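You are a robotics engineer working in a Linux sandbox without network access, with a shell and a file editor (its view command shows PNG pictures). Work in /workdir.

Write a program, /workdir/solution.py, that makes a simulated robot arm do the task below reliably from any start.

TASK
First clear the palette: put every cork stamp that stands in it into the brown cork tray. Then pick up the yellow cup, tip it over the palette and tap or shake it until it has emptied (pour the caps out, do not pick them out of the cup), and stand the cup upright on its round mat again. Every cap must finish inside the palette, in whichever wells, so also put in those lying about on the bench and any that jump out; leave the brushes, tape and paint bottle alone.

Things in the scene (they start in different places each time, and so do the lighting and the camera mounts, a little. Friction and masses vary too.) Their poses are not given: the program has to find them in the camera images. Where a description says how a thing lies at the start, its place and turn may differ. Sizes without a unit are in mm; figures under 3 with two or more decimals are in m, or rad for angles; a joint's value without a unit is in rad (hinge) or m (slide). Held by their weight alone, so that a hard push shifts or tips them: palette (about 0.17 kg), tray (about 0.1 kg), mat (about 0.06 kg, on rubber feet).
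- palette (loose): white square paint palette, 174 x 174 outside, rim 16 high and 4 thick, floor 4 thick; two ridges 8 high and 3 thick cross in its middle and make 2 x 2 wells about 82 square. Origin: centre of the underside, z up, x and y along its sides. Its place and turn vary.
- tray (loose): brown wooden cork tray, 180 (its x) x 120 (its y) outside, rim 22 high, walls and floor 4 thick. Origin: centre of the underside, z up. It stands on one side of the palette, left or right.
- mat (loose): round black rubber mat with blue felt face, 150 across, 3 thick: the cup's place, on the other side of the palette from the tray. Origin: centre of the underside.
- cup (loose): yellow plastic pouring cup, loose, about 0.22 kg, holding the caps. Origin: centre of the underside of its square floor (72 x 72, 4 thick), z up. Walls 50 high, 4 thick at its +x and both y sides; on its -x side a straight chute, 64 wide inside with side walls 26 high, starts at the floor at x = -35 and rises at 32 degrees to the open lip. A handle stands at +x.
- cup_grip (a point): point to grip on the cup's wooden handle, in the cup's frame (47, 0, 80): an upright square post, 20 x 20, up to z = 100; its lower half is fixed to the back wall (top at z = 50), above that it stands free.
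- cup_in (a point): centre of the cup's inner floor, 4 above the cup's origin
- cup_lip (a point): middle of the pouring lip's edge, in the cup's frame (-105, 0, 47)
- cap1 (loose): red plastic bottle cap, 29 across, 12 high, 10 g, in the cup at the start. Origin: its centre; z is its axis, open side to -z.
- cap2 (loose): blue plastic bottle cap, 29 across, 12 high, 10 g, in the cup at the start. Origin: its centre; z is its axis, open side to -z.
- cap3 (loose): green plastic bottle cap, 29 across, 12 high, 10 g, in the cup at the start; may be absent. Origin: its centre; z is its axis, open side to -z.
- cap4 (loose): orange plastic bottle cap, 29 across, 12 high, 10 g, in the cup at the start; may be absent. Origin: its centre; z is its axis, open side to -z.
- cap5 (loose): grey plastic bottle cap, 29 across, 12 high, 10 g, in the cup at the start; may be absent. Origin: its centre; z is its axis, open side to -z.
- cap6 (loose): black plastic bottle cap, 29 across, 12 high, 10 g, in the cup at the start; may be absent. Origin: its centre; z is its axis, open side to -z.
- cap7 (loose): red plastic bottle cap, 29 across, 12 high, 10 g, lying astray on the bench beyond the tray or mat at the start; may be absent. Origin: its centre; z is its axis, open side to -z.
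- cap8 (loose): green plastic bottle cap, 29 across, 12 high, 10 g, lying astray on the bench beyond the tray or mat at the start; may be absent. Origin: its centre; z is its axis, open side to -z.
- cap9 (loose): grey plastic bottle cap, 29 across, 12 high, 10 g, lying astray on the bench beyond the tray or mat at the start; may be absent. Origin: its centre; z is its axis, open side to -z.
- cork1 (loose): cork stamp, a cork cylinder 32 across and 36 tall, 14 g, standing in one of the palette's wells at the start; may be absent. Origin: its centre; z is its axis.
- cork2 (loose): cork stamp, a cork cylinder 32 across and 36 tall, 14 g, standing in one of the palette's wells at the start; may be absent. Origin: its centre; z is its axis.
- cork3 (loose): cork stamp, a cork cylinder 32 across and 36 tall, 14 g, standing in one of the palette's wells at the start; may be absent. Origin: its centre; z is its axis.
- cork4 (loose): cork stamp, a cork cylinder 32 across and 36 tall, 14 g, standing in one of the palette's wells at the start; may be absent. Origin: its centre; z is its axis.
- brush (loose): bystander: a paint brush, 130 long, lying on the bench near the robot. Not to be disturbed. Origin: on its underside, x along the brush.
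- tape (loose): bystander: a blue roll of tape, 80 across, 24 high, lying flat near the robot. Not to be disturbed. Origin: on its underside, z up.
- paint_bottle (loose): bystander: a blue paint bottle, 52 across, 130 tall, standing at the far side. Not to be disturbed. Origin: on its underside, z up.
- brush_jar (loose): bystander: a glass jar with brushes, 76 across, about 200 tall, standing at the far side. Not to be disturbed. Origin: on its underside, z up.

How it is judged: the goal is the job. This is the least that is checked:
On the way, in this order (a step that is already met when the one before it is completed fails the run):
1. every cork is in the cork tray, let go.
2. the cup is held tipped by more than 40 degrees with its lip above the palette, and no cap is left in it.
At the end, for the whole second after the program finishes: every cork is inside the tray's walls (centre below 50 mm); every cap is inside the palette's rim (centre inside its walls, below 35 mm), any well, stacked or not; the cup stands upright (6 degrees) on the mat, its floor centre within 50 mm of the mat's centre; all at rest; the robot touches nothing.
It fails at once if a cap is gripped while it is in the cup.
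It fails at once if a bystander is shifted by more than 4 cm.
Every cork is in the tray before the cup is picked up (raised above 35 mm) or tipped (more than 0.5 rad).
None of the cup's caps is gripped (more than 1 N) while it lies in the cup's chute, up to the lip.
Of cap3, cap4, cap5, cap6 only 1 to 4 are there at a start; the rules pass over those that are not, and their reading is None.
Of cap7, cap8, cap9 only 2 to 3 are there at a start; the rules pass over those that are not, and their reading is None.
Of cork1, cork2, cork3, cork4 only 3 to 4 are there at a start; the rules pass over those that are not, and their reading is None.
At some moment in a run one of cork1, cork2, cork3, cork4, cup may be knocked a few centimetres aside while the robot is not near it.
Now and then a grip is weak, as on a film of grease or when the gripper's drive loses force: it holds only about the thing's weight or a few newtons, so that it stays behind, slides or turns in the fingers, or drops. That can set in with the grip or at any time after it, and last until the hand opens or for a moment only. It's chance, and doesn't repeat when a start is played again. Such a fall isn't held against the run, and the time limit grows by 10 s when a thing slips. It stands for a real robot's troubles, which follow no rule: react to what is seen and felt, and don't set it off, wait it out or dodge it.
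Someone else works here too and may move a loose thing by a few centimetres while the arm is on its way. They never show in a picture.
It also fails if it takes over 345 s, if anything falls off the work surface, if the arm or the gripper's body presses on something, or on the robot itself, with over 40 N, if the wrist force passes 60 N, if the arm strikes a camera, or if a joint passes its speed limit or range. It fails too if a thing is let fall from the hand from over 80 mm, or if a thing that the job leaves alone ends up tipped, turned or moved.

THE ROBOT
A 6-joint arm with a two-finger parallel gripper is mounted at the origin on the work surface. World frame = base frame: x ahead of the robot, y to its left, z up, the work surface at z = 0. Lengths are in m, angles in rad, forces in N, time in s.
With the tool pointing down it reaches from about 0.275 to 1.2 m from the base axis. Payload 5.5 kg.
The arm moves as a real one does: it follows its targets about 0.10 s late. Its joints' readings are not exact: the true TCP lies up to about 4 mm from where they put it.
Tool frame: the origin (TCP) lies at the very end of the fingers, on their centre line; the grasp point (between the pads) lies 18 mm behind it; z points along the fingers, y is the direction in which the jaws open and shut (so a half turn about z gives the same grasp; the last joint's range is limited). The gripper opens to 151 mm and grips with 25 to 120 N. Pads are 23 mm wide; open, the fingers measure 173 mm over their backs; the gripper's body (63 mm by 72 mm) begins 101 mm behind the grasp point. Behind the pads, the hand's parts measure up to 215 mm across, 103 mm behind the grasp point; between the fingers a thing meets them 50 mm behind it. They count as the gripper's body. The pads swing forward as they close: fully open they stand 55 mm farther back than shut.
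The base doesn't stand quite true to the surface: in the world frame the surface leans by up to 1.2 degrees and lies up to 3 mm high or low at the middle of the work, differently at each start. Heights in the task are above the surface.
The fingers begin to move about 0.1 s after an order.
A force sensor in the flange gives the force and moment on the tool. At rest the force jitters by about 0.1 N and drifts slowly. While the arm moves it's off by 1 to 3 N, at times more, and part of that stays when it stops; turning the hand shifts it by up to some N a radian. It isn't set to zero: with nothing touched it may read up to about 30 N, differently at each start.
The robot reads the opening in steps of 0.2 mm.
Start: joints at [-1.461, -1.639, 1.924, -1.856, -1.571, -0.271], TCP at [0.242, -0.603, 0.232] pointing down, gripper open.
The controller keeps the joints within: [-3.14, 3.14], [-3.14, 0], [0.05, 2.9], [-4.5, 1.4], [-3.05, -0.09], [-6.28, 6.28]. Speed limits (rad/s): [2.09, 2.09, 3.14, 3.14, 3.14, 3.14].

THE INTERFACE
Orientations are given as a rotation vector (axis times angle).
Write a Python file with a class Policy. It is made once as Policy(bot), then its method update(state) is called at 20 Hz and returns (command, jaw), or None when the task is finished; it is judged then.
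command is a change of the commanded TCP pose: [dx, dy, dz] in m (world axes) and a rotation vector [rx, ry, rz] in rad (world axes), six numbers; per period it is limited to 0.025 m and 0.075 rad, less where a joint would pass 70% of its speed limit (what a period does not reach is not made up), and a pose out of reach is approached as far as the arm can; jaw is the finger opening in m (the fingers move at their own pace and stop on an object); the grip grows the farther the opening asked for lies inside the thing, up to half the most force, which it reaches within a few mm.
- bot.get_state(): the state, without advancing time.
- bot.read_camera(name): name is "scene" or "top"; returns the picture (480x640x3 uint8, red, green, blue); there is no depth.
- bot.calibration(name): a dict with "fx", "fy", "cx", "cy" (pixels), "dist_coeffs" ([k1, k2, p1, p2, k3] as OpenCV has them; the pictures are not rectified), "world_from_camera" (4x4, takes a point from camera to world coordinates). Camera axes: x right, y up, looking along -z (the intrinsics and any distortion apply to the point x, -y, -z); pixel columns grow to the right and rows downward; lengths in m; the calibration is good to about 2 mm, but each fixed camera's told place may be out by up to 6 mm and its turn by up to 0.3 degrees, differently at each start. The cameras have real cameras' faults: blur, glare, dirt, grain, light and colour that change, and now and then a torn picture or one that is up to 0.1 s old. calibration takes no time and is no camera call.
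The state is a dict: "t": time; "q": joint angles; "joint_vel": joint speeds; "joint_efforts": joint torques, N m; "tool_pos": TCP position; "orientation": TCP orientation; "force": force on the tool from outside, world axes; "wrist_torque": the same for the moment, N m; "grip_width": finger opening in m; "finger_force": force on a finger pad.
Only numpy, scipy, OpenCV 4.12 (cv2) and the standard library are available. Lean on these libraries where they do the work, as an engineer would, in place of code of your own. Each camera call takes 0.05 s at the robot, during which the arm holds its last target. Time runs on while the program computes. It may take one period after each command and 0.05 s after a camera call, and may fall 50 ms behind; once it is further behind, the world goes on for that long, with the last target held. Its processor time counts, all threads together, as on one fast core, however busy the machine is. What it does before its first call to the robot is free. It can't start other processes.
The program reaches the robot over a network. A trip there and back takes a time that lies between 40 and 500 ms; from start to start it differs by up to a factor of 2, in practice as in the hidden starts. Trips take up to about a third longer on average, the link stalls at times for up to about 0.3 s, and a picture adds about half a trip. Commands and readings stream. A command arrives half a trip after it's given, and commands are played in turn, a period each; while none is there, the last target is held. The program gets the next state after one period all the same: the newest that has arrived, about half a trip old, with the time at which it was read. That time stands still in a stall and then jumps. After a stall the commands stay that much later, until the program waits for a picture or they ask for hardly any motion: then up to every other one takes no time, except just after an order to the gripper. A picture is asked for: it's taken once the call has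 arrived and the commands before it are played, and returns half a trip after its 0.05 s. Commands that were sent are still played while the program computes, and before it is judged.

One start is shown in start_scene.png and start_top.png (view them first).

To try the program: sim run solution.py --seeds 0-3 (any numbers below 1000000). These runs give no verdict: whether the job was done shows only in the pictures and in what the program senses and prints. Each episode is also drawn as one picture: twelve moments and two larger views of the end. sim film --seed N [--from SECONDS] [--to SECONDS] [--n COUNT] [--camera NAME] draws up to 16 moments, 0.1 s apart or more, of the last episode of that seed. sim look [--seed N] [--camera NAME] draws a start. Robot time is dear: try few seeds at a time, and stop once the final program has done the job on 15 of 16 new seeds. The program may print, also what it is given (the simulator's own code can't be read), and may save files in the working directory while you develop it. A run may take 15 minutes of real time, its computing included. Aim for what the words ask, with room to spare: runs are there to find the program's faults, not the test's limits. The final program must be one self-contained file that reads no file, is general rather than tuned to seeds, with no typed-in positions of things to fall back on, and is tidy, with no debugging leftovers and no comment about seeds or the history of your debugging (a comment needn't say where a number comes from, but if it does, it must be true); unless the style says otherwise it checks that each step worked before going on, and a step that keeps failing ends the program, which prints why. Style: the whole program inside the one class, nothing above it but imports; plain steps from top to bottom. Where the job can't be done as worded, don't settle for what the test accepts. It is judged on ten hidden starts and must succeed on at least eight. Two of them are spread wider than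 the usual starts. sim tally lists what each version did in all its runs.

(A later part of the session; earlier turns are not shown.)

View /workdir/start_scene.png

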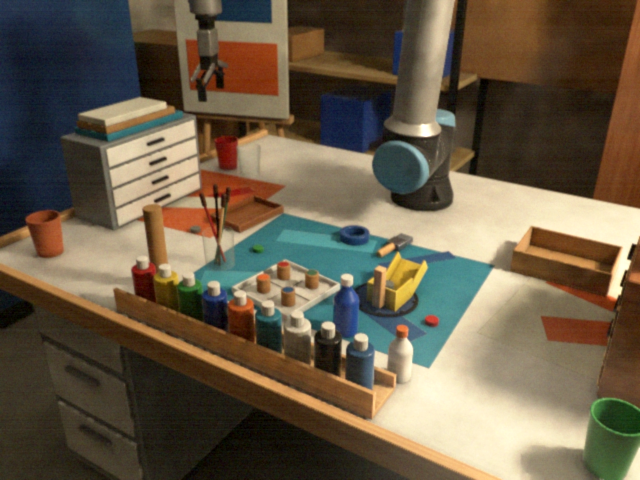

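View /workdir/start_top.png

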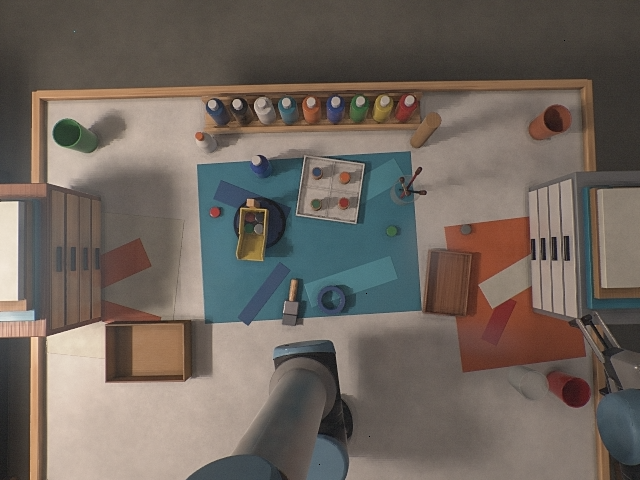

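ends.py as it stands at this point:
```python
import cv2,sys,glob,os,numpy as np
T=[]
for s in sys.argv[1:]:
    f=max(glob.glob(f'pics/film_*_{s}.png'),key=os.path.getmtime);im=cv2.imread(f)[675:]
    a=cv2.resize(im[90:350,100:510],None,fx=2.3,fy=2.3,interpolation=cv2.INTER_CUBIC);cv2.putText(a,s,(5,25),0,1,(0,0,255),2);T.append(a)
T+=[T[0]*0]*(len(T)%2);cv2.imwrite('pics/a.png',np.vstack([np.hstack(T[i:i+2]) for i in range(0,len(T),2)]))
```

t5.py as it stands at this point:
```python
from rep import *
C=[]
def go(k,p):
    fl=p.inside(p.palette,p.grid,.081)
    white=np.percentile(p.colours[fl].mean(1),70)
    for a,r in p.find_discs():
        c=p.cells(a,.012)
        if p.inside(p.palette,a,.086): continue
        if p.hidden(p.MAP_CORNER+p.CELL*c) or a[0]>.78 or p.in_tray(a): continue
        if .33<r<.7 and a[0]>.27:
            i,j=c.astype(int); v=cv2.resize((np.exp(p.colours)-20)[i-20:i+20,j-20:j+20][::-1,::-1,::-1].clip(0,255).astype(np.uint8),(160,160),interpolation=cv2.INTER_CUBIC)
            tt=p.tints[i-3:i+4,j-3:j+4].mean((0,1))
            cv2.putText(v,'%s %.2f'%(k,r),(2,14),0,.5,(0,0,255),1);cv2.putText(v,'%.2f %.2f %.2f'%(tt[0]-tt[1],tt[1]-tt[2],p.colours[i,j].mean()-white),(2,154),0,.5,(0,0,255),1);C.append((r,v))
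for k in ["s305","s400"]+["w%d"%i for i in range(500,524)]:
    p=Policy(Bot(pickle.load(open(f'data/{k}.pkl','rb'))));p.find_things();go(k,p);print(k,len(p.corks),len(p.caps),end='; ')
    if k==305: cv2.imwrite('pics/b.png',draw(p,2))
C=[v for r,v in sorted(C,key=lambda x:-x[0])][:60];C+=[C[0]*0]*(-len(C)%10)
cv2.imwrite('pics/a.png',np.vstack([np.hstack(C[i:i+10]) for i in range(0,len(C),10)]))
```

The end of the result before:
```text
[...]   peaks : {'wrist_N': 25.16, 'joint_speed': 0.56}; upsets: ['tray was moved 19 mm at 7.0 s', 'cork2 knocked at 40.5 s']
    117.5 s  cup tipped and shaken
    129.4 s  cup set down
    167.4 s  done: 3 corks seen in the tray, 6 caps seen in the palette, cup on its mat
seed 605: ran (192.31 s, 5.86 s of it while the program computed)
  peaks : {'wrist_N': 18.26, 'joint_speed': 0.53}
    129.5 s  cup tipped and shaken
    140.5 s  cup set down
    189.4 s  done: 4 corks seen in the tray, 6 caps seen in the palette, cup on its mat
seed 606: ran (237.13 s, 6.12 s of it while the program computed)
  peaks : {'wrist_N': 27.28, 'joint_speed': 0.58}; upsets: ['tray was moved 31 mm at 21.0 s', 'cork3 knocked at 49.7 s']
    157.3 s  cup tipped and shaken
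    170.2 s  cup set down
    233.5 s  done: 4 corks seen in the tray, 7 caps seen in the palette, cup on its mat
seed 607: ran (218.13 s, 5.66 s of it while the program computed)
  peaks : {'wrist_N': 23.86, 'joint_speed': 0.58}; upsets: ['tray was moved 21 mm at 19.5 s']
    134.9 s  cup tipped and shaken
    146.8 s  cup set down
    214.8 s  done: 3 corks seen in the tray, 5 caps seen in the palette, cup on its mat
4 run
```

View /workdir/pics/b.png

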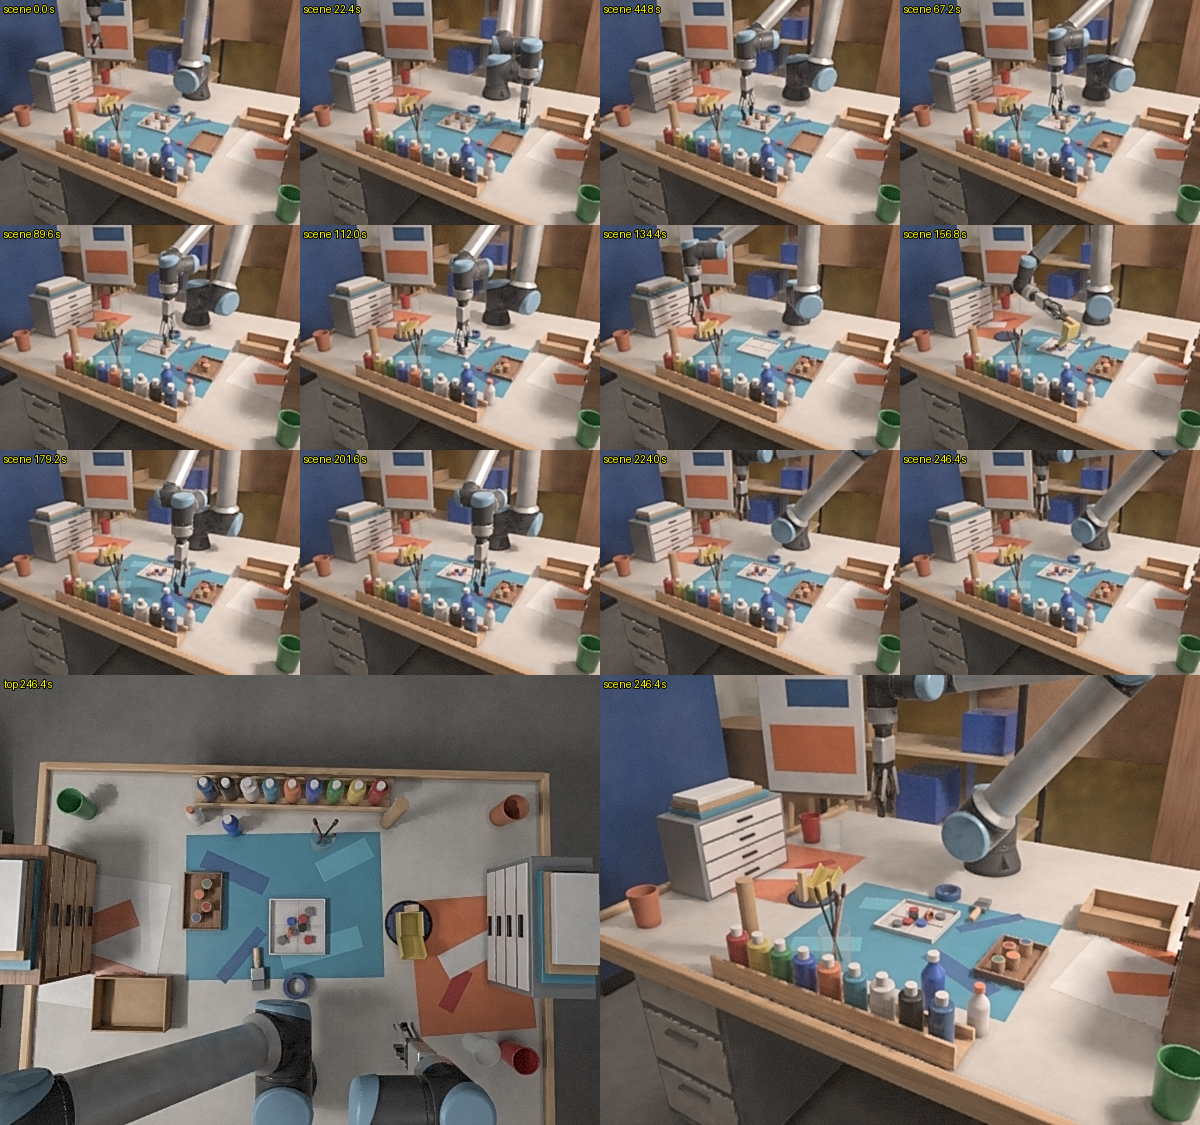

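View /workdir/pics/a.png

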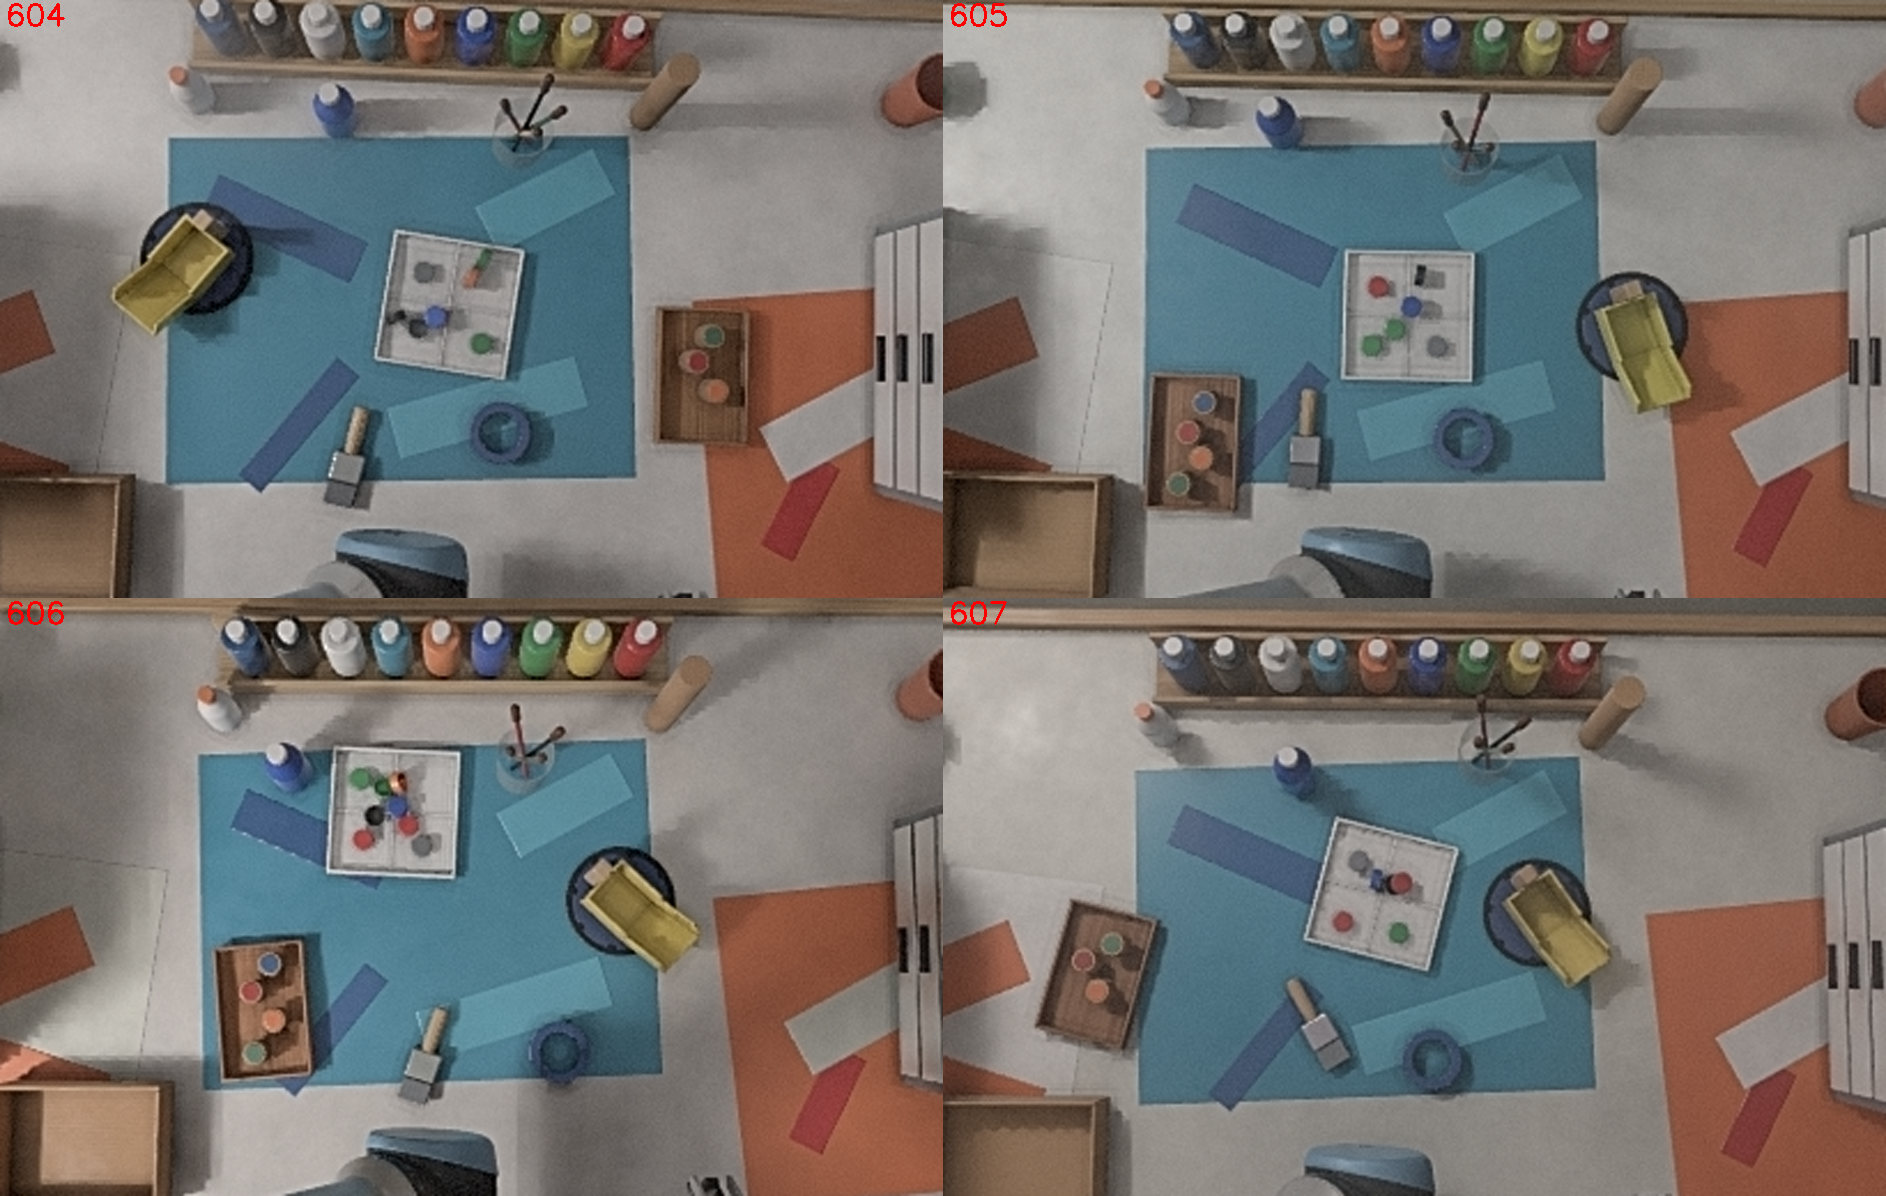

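```bash
cd /workdir && python3 - <<'E'
import cv2,glob,os,numpy as np
T=[]
for s in (604,605):
    f=max(glob.glob(f'pics/film_*_{s}.png'),key=os.path.getmtime);im=cv2.imread(f)[675:]
    T.append(np.hstack([cv2.resize(im[170:280,240:350],(660,660),interpolation=cv2.INTER_CUBIC),cv2.resize(im[165:330,750:1050],(1200,660),interpolation=cv2.INTER_CUBIC)]))
cv2.imwrite('pics/a.png',np.vstack(T))
E
```

View /workdir/pics/a.png

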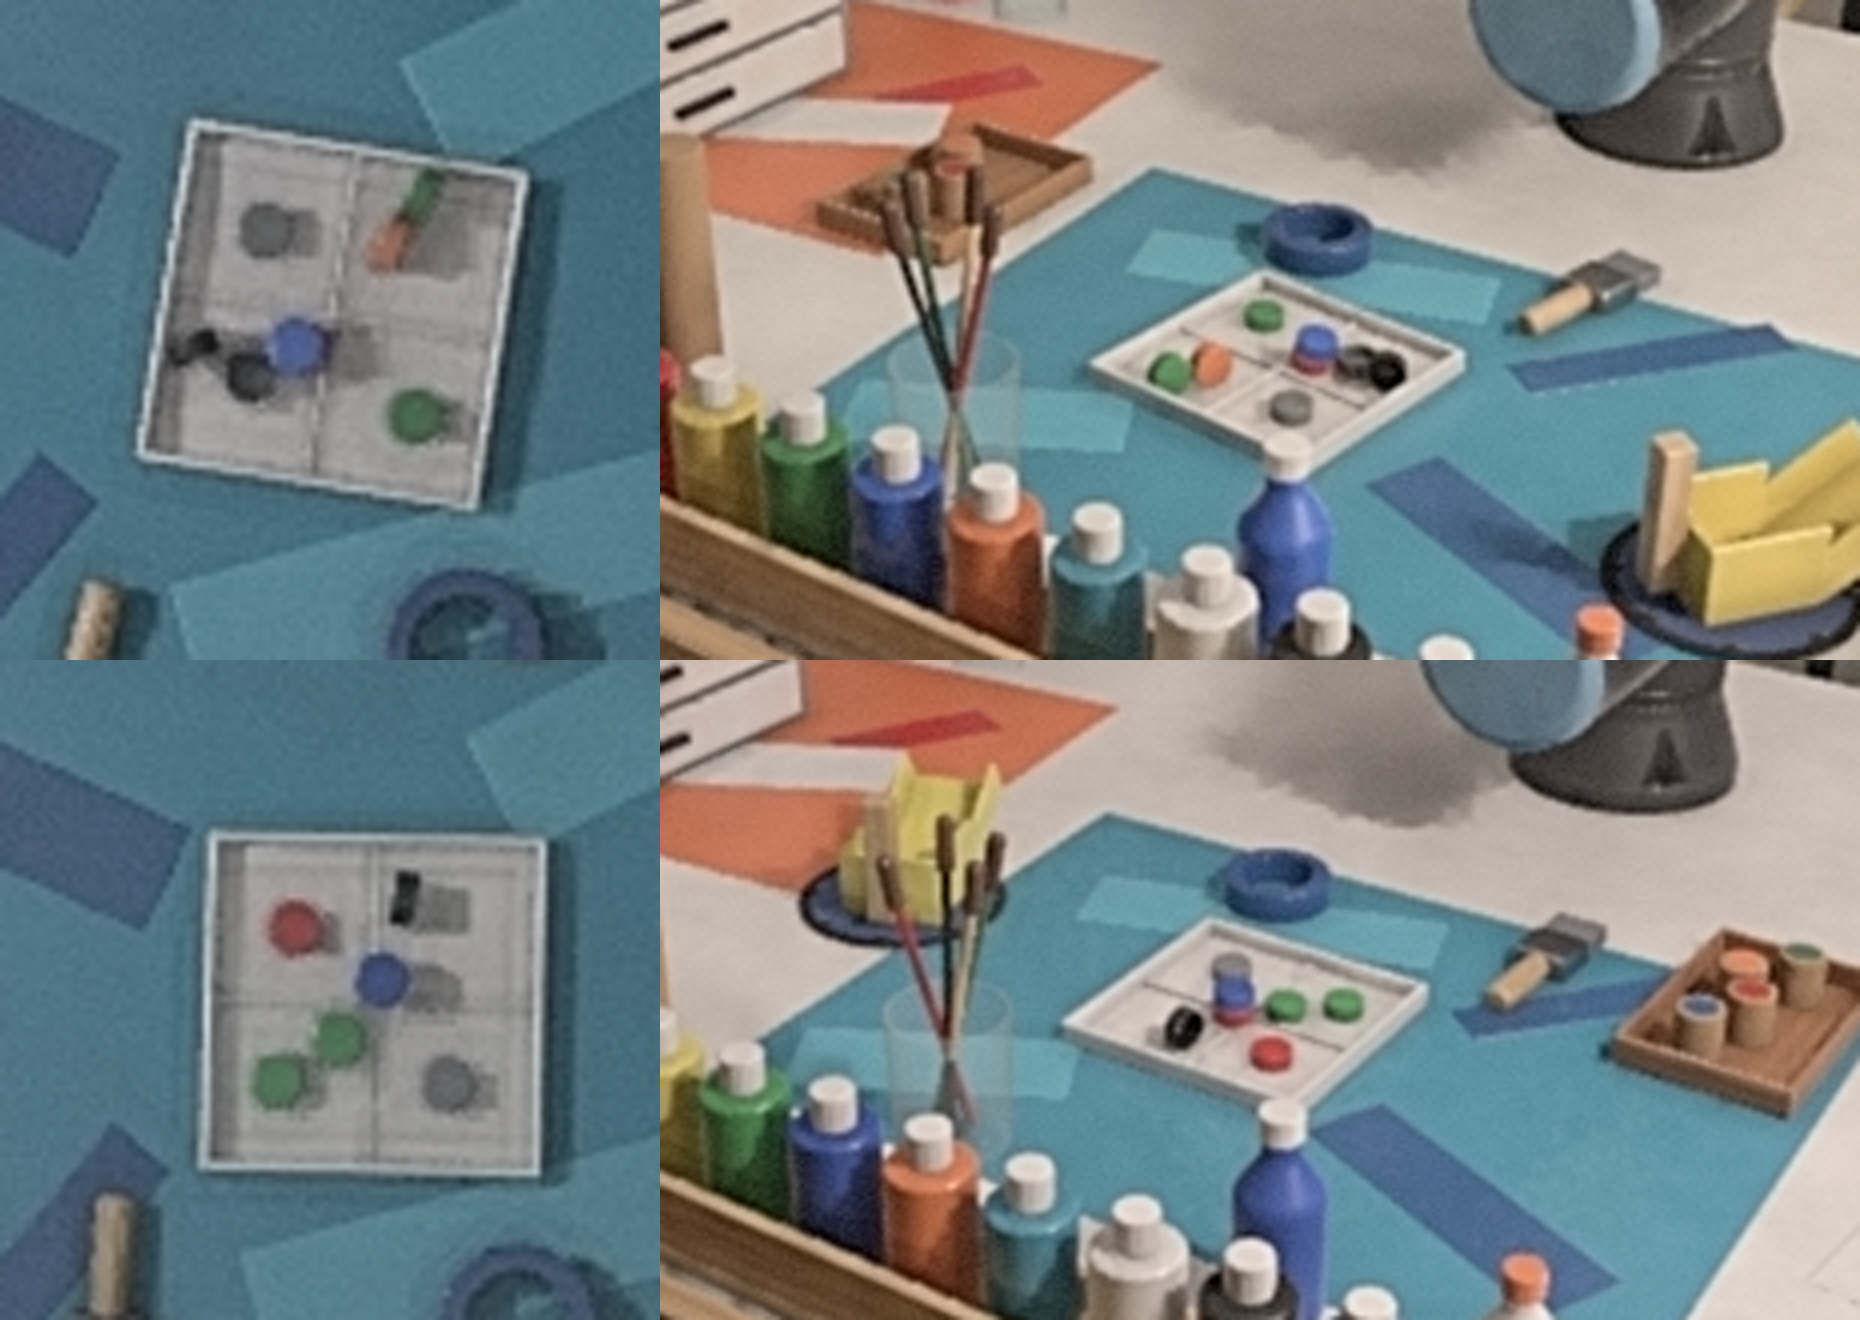

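```bash
cd /workdir && sim run solution.py --seeds 608-611 | grep -v "delivered\|printed\|drawn" | cut -c1-260 | sed 's/(forces smoothed.*limit)//'; python3 ends.py 608 609 610 611
```

View /workdir/pics/a.png

```text
seed 608: ran (209.67 s, 6.01 s of it while the program computed)
  peaks : {'wrist_N': 25.99, 'joint_speed': 0.53}; upsets: ['tray was moved 16 mm at 21.1 s']
    141.5 s  cup tipped and shaken
    153.3 s  cup set down
    206.7 s  done: 4 corks seen in the tray, 8 caps seen in the palette, cup on its mat
seed 609: ran (204.42 s, 5.59 s of it while the program computed)
  peaks : {'wrist_N': 24.04, 'joint_speed': 0.58}; upsets: ['tray was moved 28 mm at 7.1 s', 'cork1 knocked at 24.2 s']
    110.7 s  the cup is slipping or caught
    119.9 s  cup set down
    151.2 s  cup tipped and shaken
    161.6 s  cup set down
    201.4 s  done: 3 corks seen in the tray, 5 caps seen in the palette, cup on its mat
seed 610: ran (163.97 s, 5.34 s of it while the program computed)
  peaks : {'wrist_N': 22.97, 'joint_speed': 0.58}
    114.0 s  cup tipped and shaken
    125.6 s  cup set down
    161.0 s  done: 3 corks seen in the tray, 6 caps seen in the palette, cup on its mat
seed 611: ran (228.69 s, 5.6 s of it while the program computed)
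  peaks : {'wrist_N': 25.46, 'joint_speed': 0.6}; upsets: ['cup knocked at 29.7 s']
     95.5 s  cork slipped out
    171.4 s  cup tipped and shaken
    184.6 s  cup set down
    225.5 s  done: 4 corks seen in the tray, 5 caps seen in the palette, cup on its mat
4 run
```

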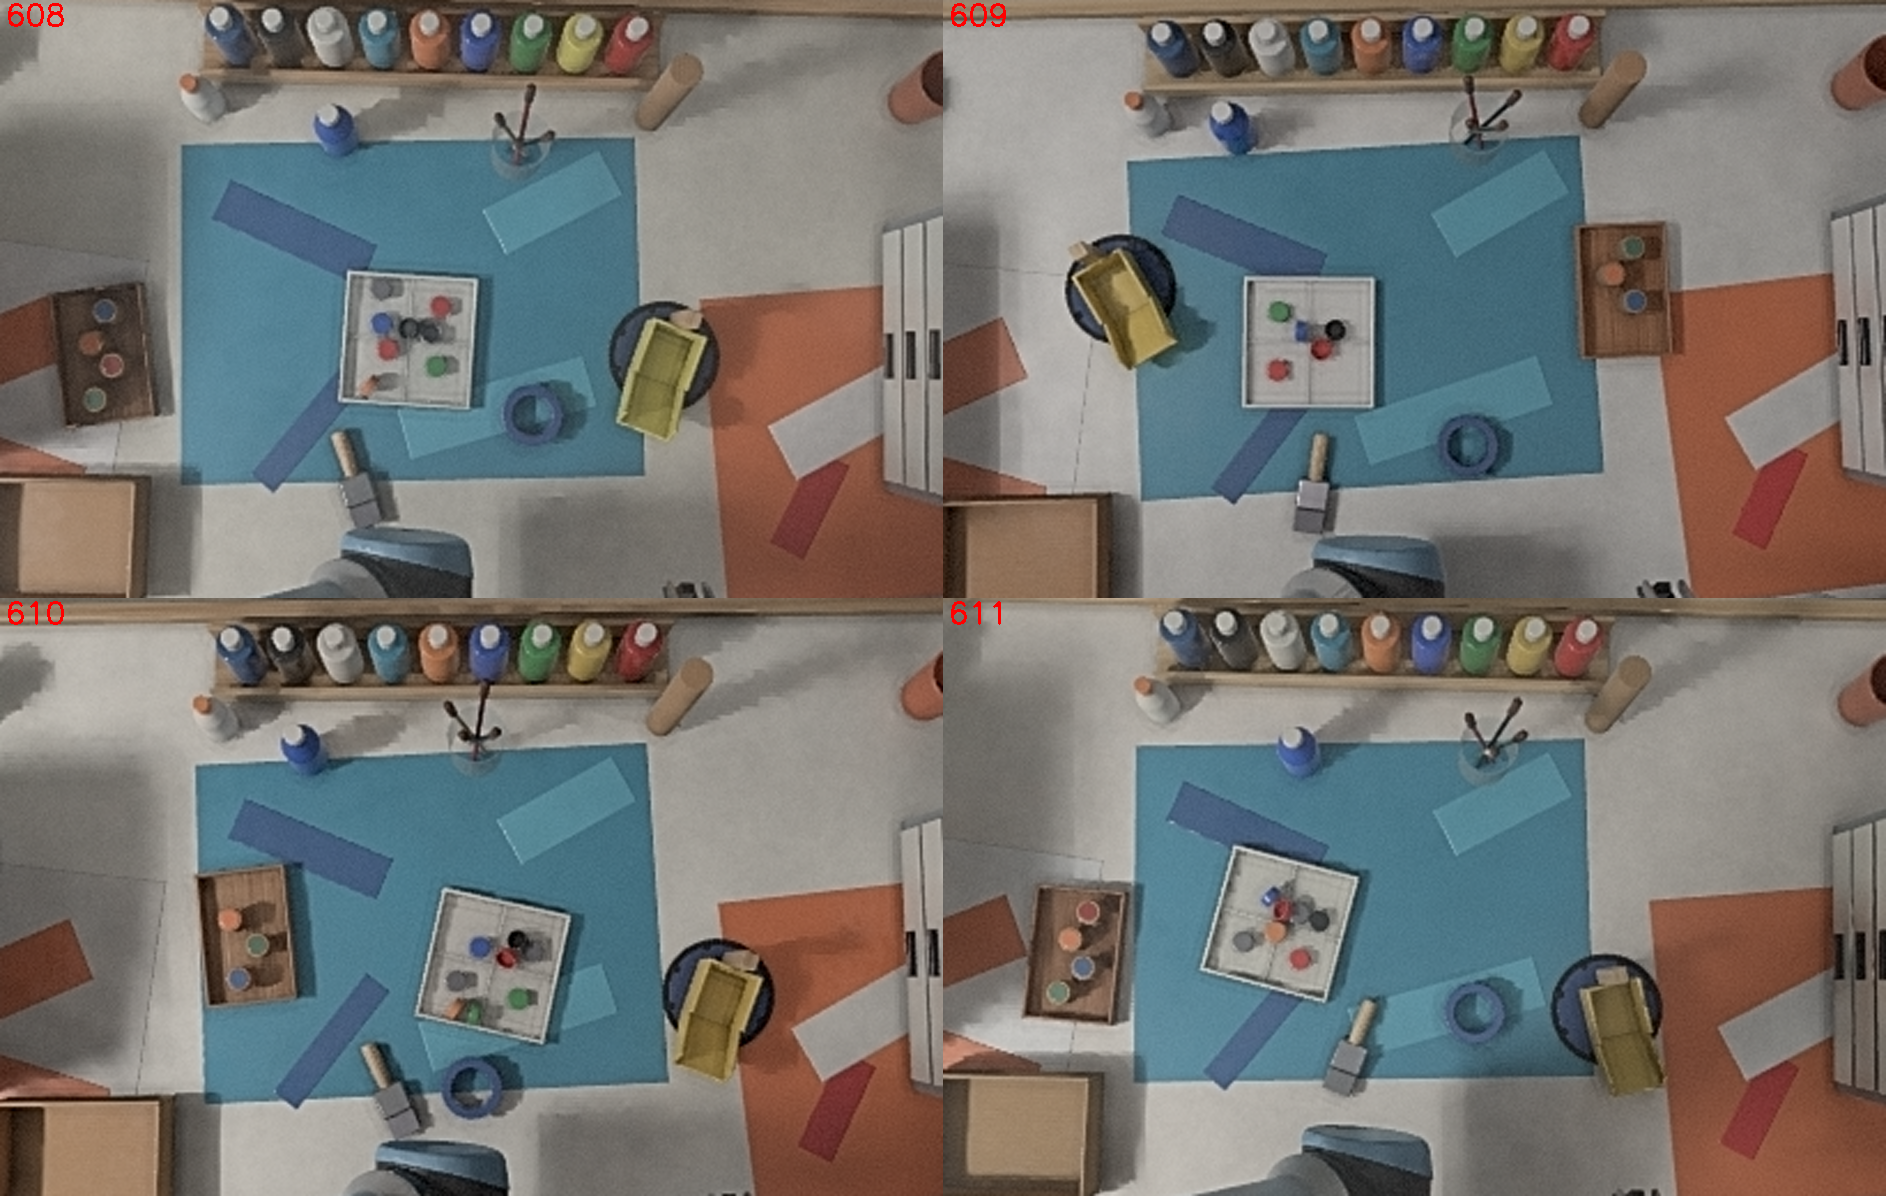

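```bash
cd /workdir && sim run solution.py --seeds 612-615 | grep -v "delivered\|printed\|drawn" | cut -c1-260 | sed 's/(forces smoothed.*limit)//'; python3 ends.py 612 613 614 615; python3 - <<'E'
import cv2,glob,os,numpy as np
T=[]
for s in range(600,616):
    f=max(glob.glob(f'pics/film_*_{s}.png'),key=os.path.getmtime);im=cv2.imread(f)[675:]
    a=cv2.resize(im[200:295,830:980],(480,304),interpolation=cv2.INTER_CUBIC);cv2.putText(a,str(s),(5,25),0,1,(0,0,255),2);T.append(a)
cv2.imwrite('pics/b.png',np.vstack([np.hstack(T[i:i+4]) for i in range(0,16,4)]))
E
sim tally | tail -6; md5sum solution.py
```

View /workdir/pics/a.png

View /workdir/pics/b.png

```text
seed 612: ran (228.82 s, 6.17 s of it while the program computed)
  peaks : {'wrist_N': 20.58, 'joint_speed': 0.54}; upsets: ['cup knocked at 7.8 s']
    132.7 s  the cup is slipping or caught
    141.7 s  cup set down
    174.3 s  cup tipped and shaken
    185.5 s  cup set down
    225.7 s  done: 4 corks seen in the tray, 6 caps seen in the palette, cup on its mat
seed 613: stopped at 345.01 s: out of time (345.01 s, 6.22 s of it while the program computed)
  peaks : {'wrist_N': 24.98, 'joint_speed': 0.57}
    131.6 s  cup tipped and shaken
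    143.0 s  cup set down
    176.3 s  cup tipped and shaken
    187.7 s  cup set down
    221.1 s  cup tipped and shaken
    232.6 s  cup set down
    265.8 s  cup tipped and shaken
    277.1 s  cup set down
    310.7 s  cup tipped and shaken
    322.1 s  cup set down
seed 614: ran (187.54 s, 5.54 s of it while the program computed)
  peaks : {'wrist_N': 21.68, 'joint_speed': 0.57}; upsets: ['cork3 knocked at 44.4 s']
    136.6 s  cup tipped and shaken
    146.6 s  cup set down
    184.6 s  done: 4 corks seen in the tray, 7 caps seen in the palette, cup on its mat
seed 615: ran (171.2 s, 5.68 s of it while the program computed)
  peaks : {'wrist_N': 21.26, 'joint_speed': 0.52}; upsets: ['tray was moved 25 mm at 14.7 s', 'cork3 knocked at 49.2 s']
     60.4 s  cork slipped out
    124.7 s  cup tipped and shaken
    135.7 s  cup set down
    168.5 s  done: 3 corks seen in the tray, 5 caps seen in the palette, cup on its mat
4 run
version 13, solution.py: 8 runs, on seeds 200-207; peak wrist force 28 N, highest fall 8 mm, largest shift of a thing to be left alone 0 mm
version 14, dev.py: 2 runs, on seeds 201-202; peak wrist force 26 N, highest fall 6 mm, largest shift of a thing to be left alone 0 mm
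version 15, solution.py: 8 runs, on seeds 300-307; peak wrist force 42 N, highest fall 7 mm, largest shift of a thing to be left alone 0 mm
version 16, dev.py: 1 runs, on seeds 305; peak wrist force 22 N, highest fall 7 mm, largest shift of a thing to be left alone 0 mm
version 17, solution.py: 4 runs, on seeds 400-403; peak wrist force 28 N, highest fall 7 mm, largest shift of a thing to be left alone 0 mm
version 18, solution.py as it stands: 16 runs, on seeds 600-615; peak wrist force 30 N, highest fall 7 mm, largest shift of a thing to be left alone 0 mm
a593d6b2af9b8ea772b0c14091db0e5e  solution.py
```

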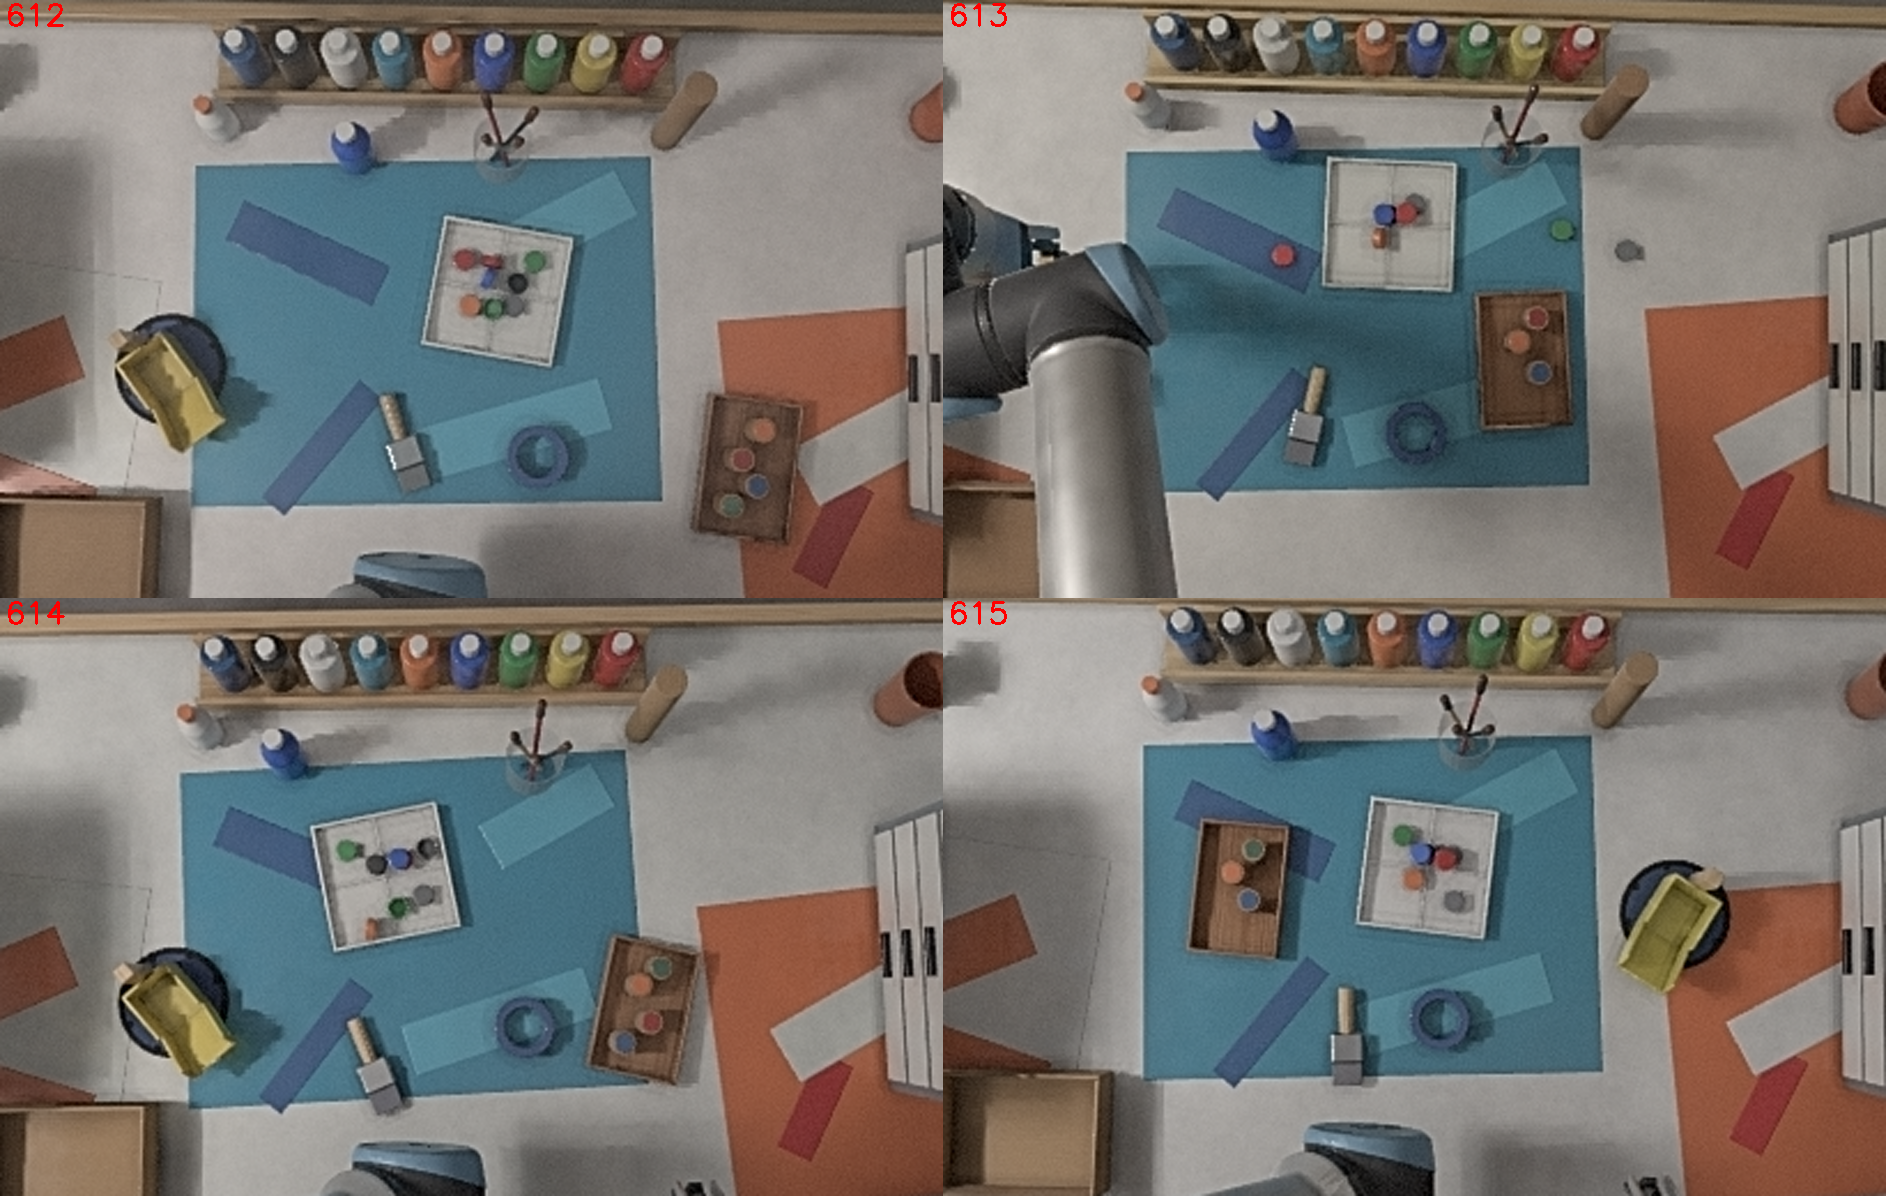

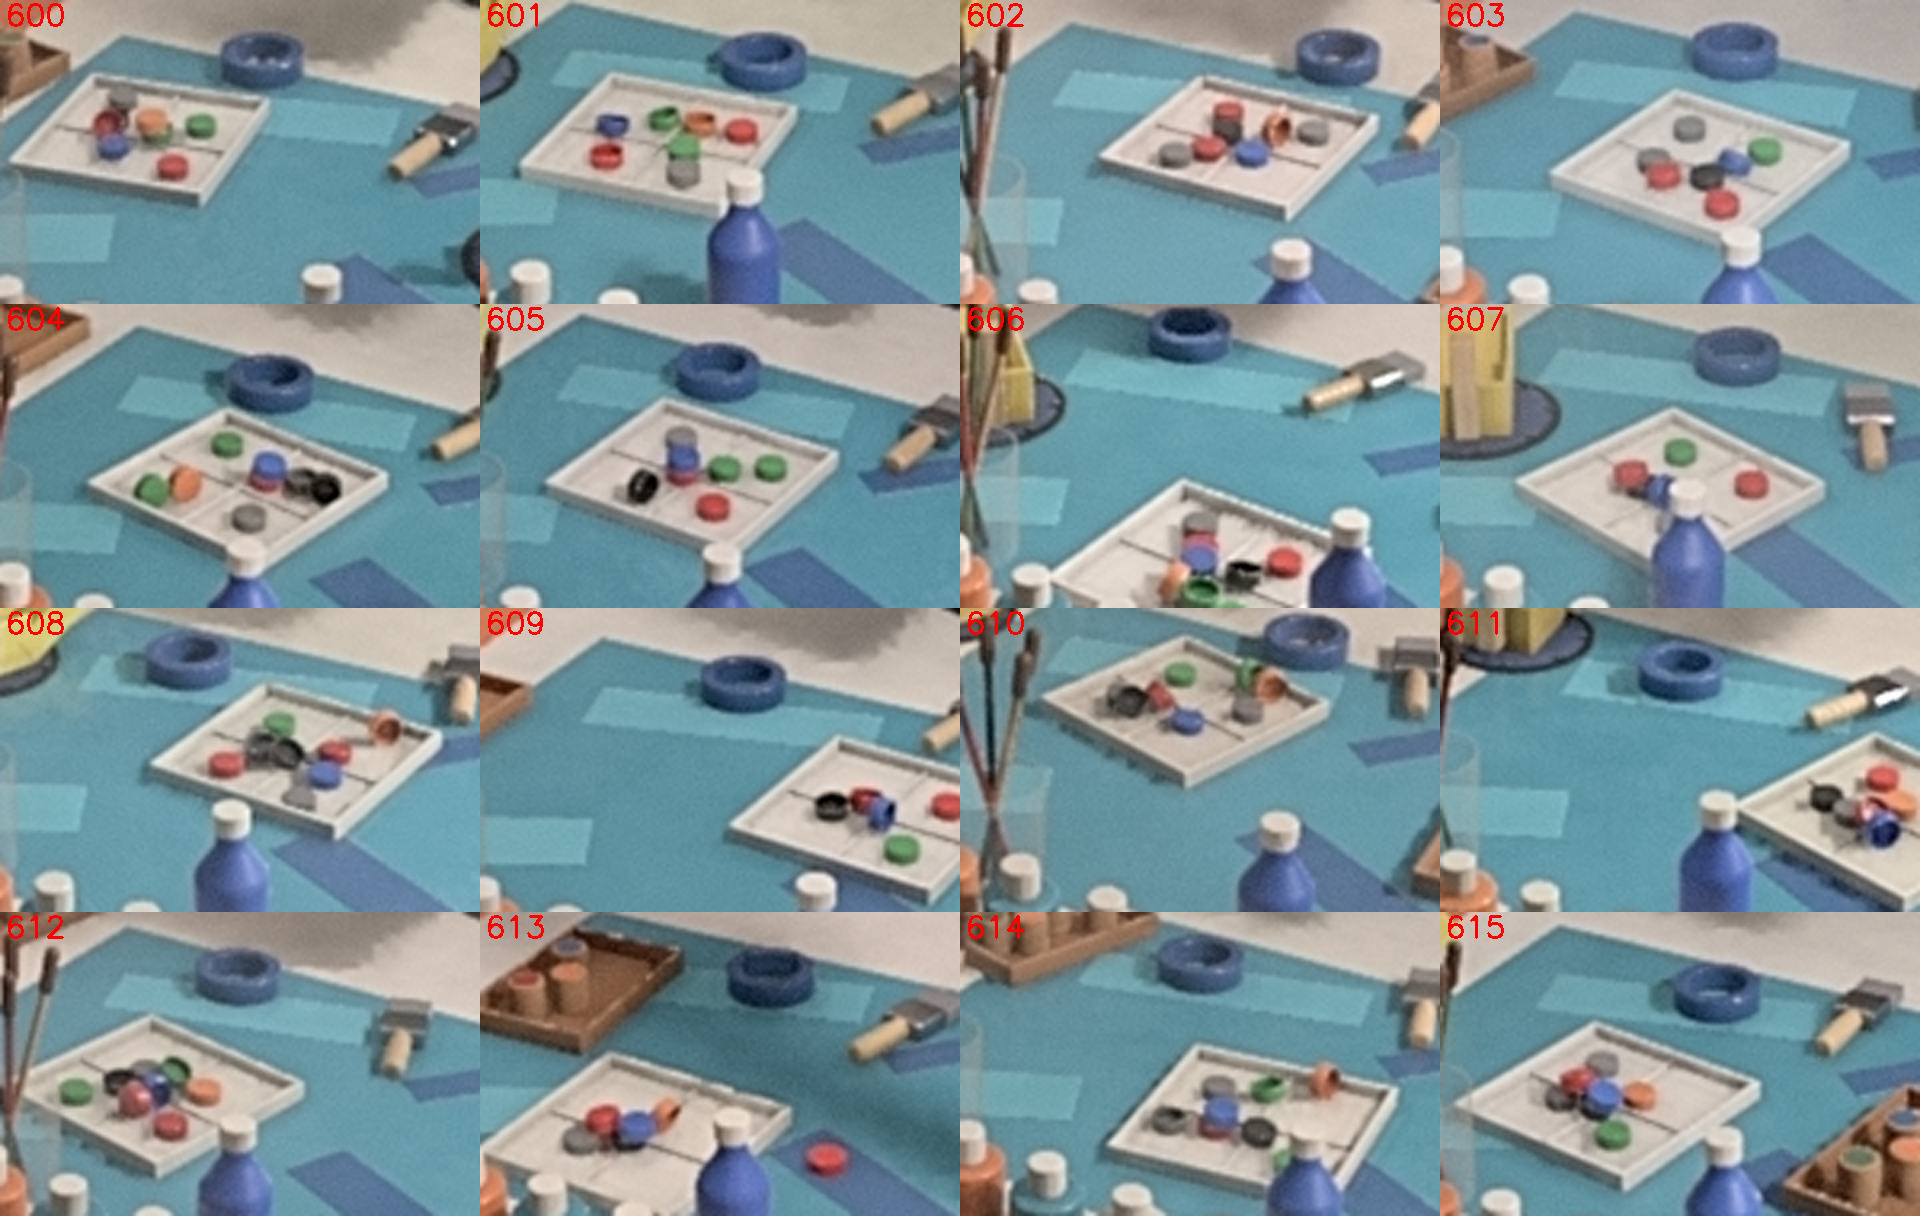

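```bash
cd /workdir && sim film --seed 613 --from 146 --to 326.5 --n 5 --camera top | tail -1; cp $(ls -t pics/part_*_613.png | head -1) pics/b.png; sim film --seed 613 --from 146.5 --to 147.5 --n 2 --camera top | tail -1; cp $(ls -t pics/part_*_613.png | head -1) pics/a.png; grep -n -i "seed\|debug\|open(\|pickle" solution.py; python3 -m pyflakes solution.py 2>&1 | head -3; wc -l solution.py
```

View /workdir/pics/a.png

View /workdir/pics/b.png

```text
picture: /workdir/pics/part_6_613.png
picture: /workdir/pics/part_7_613.png
998 solution.py
```

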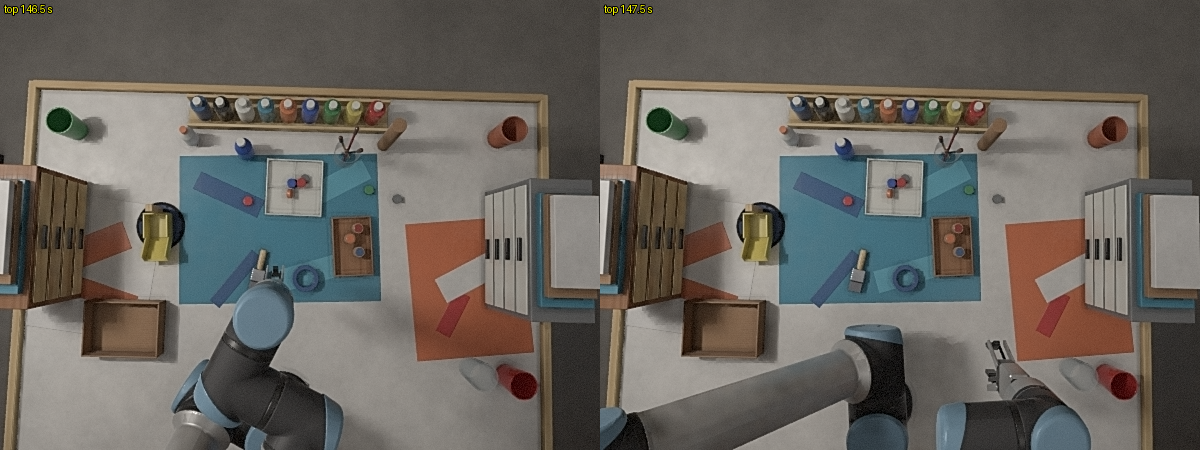

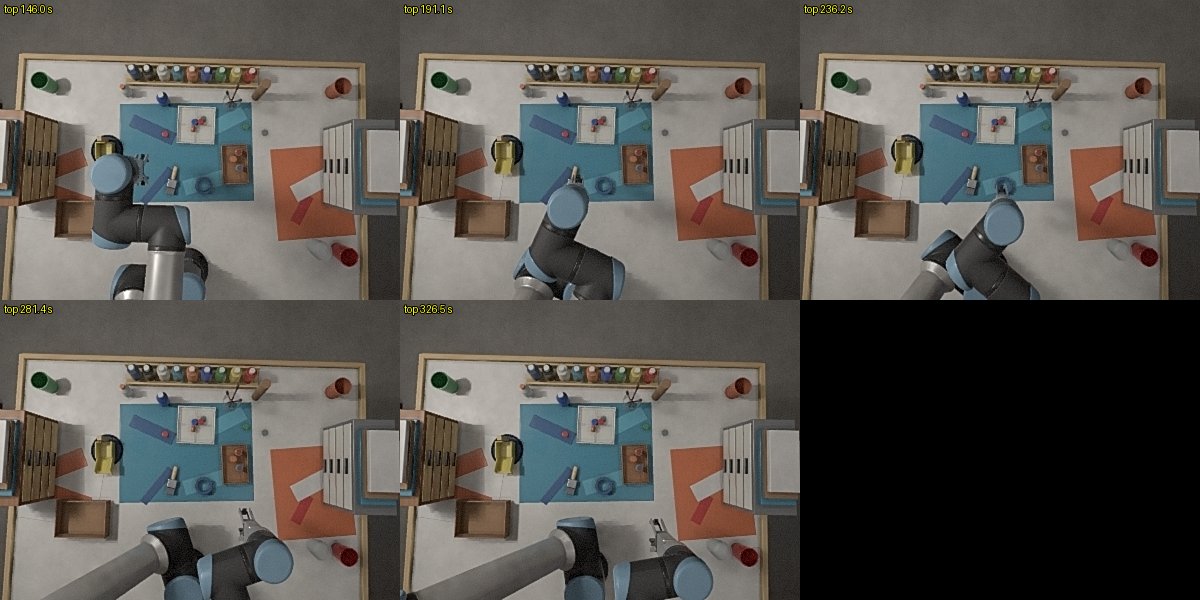

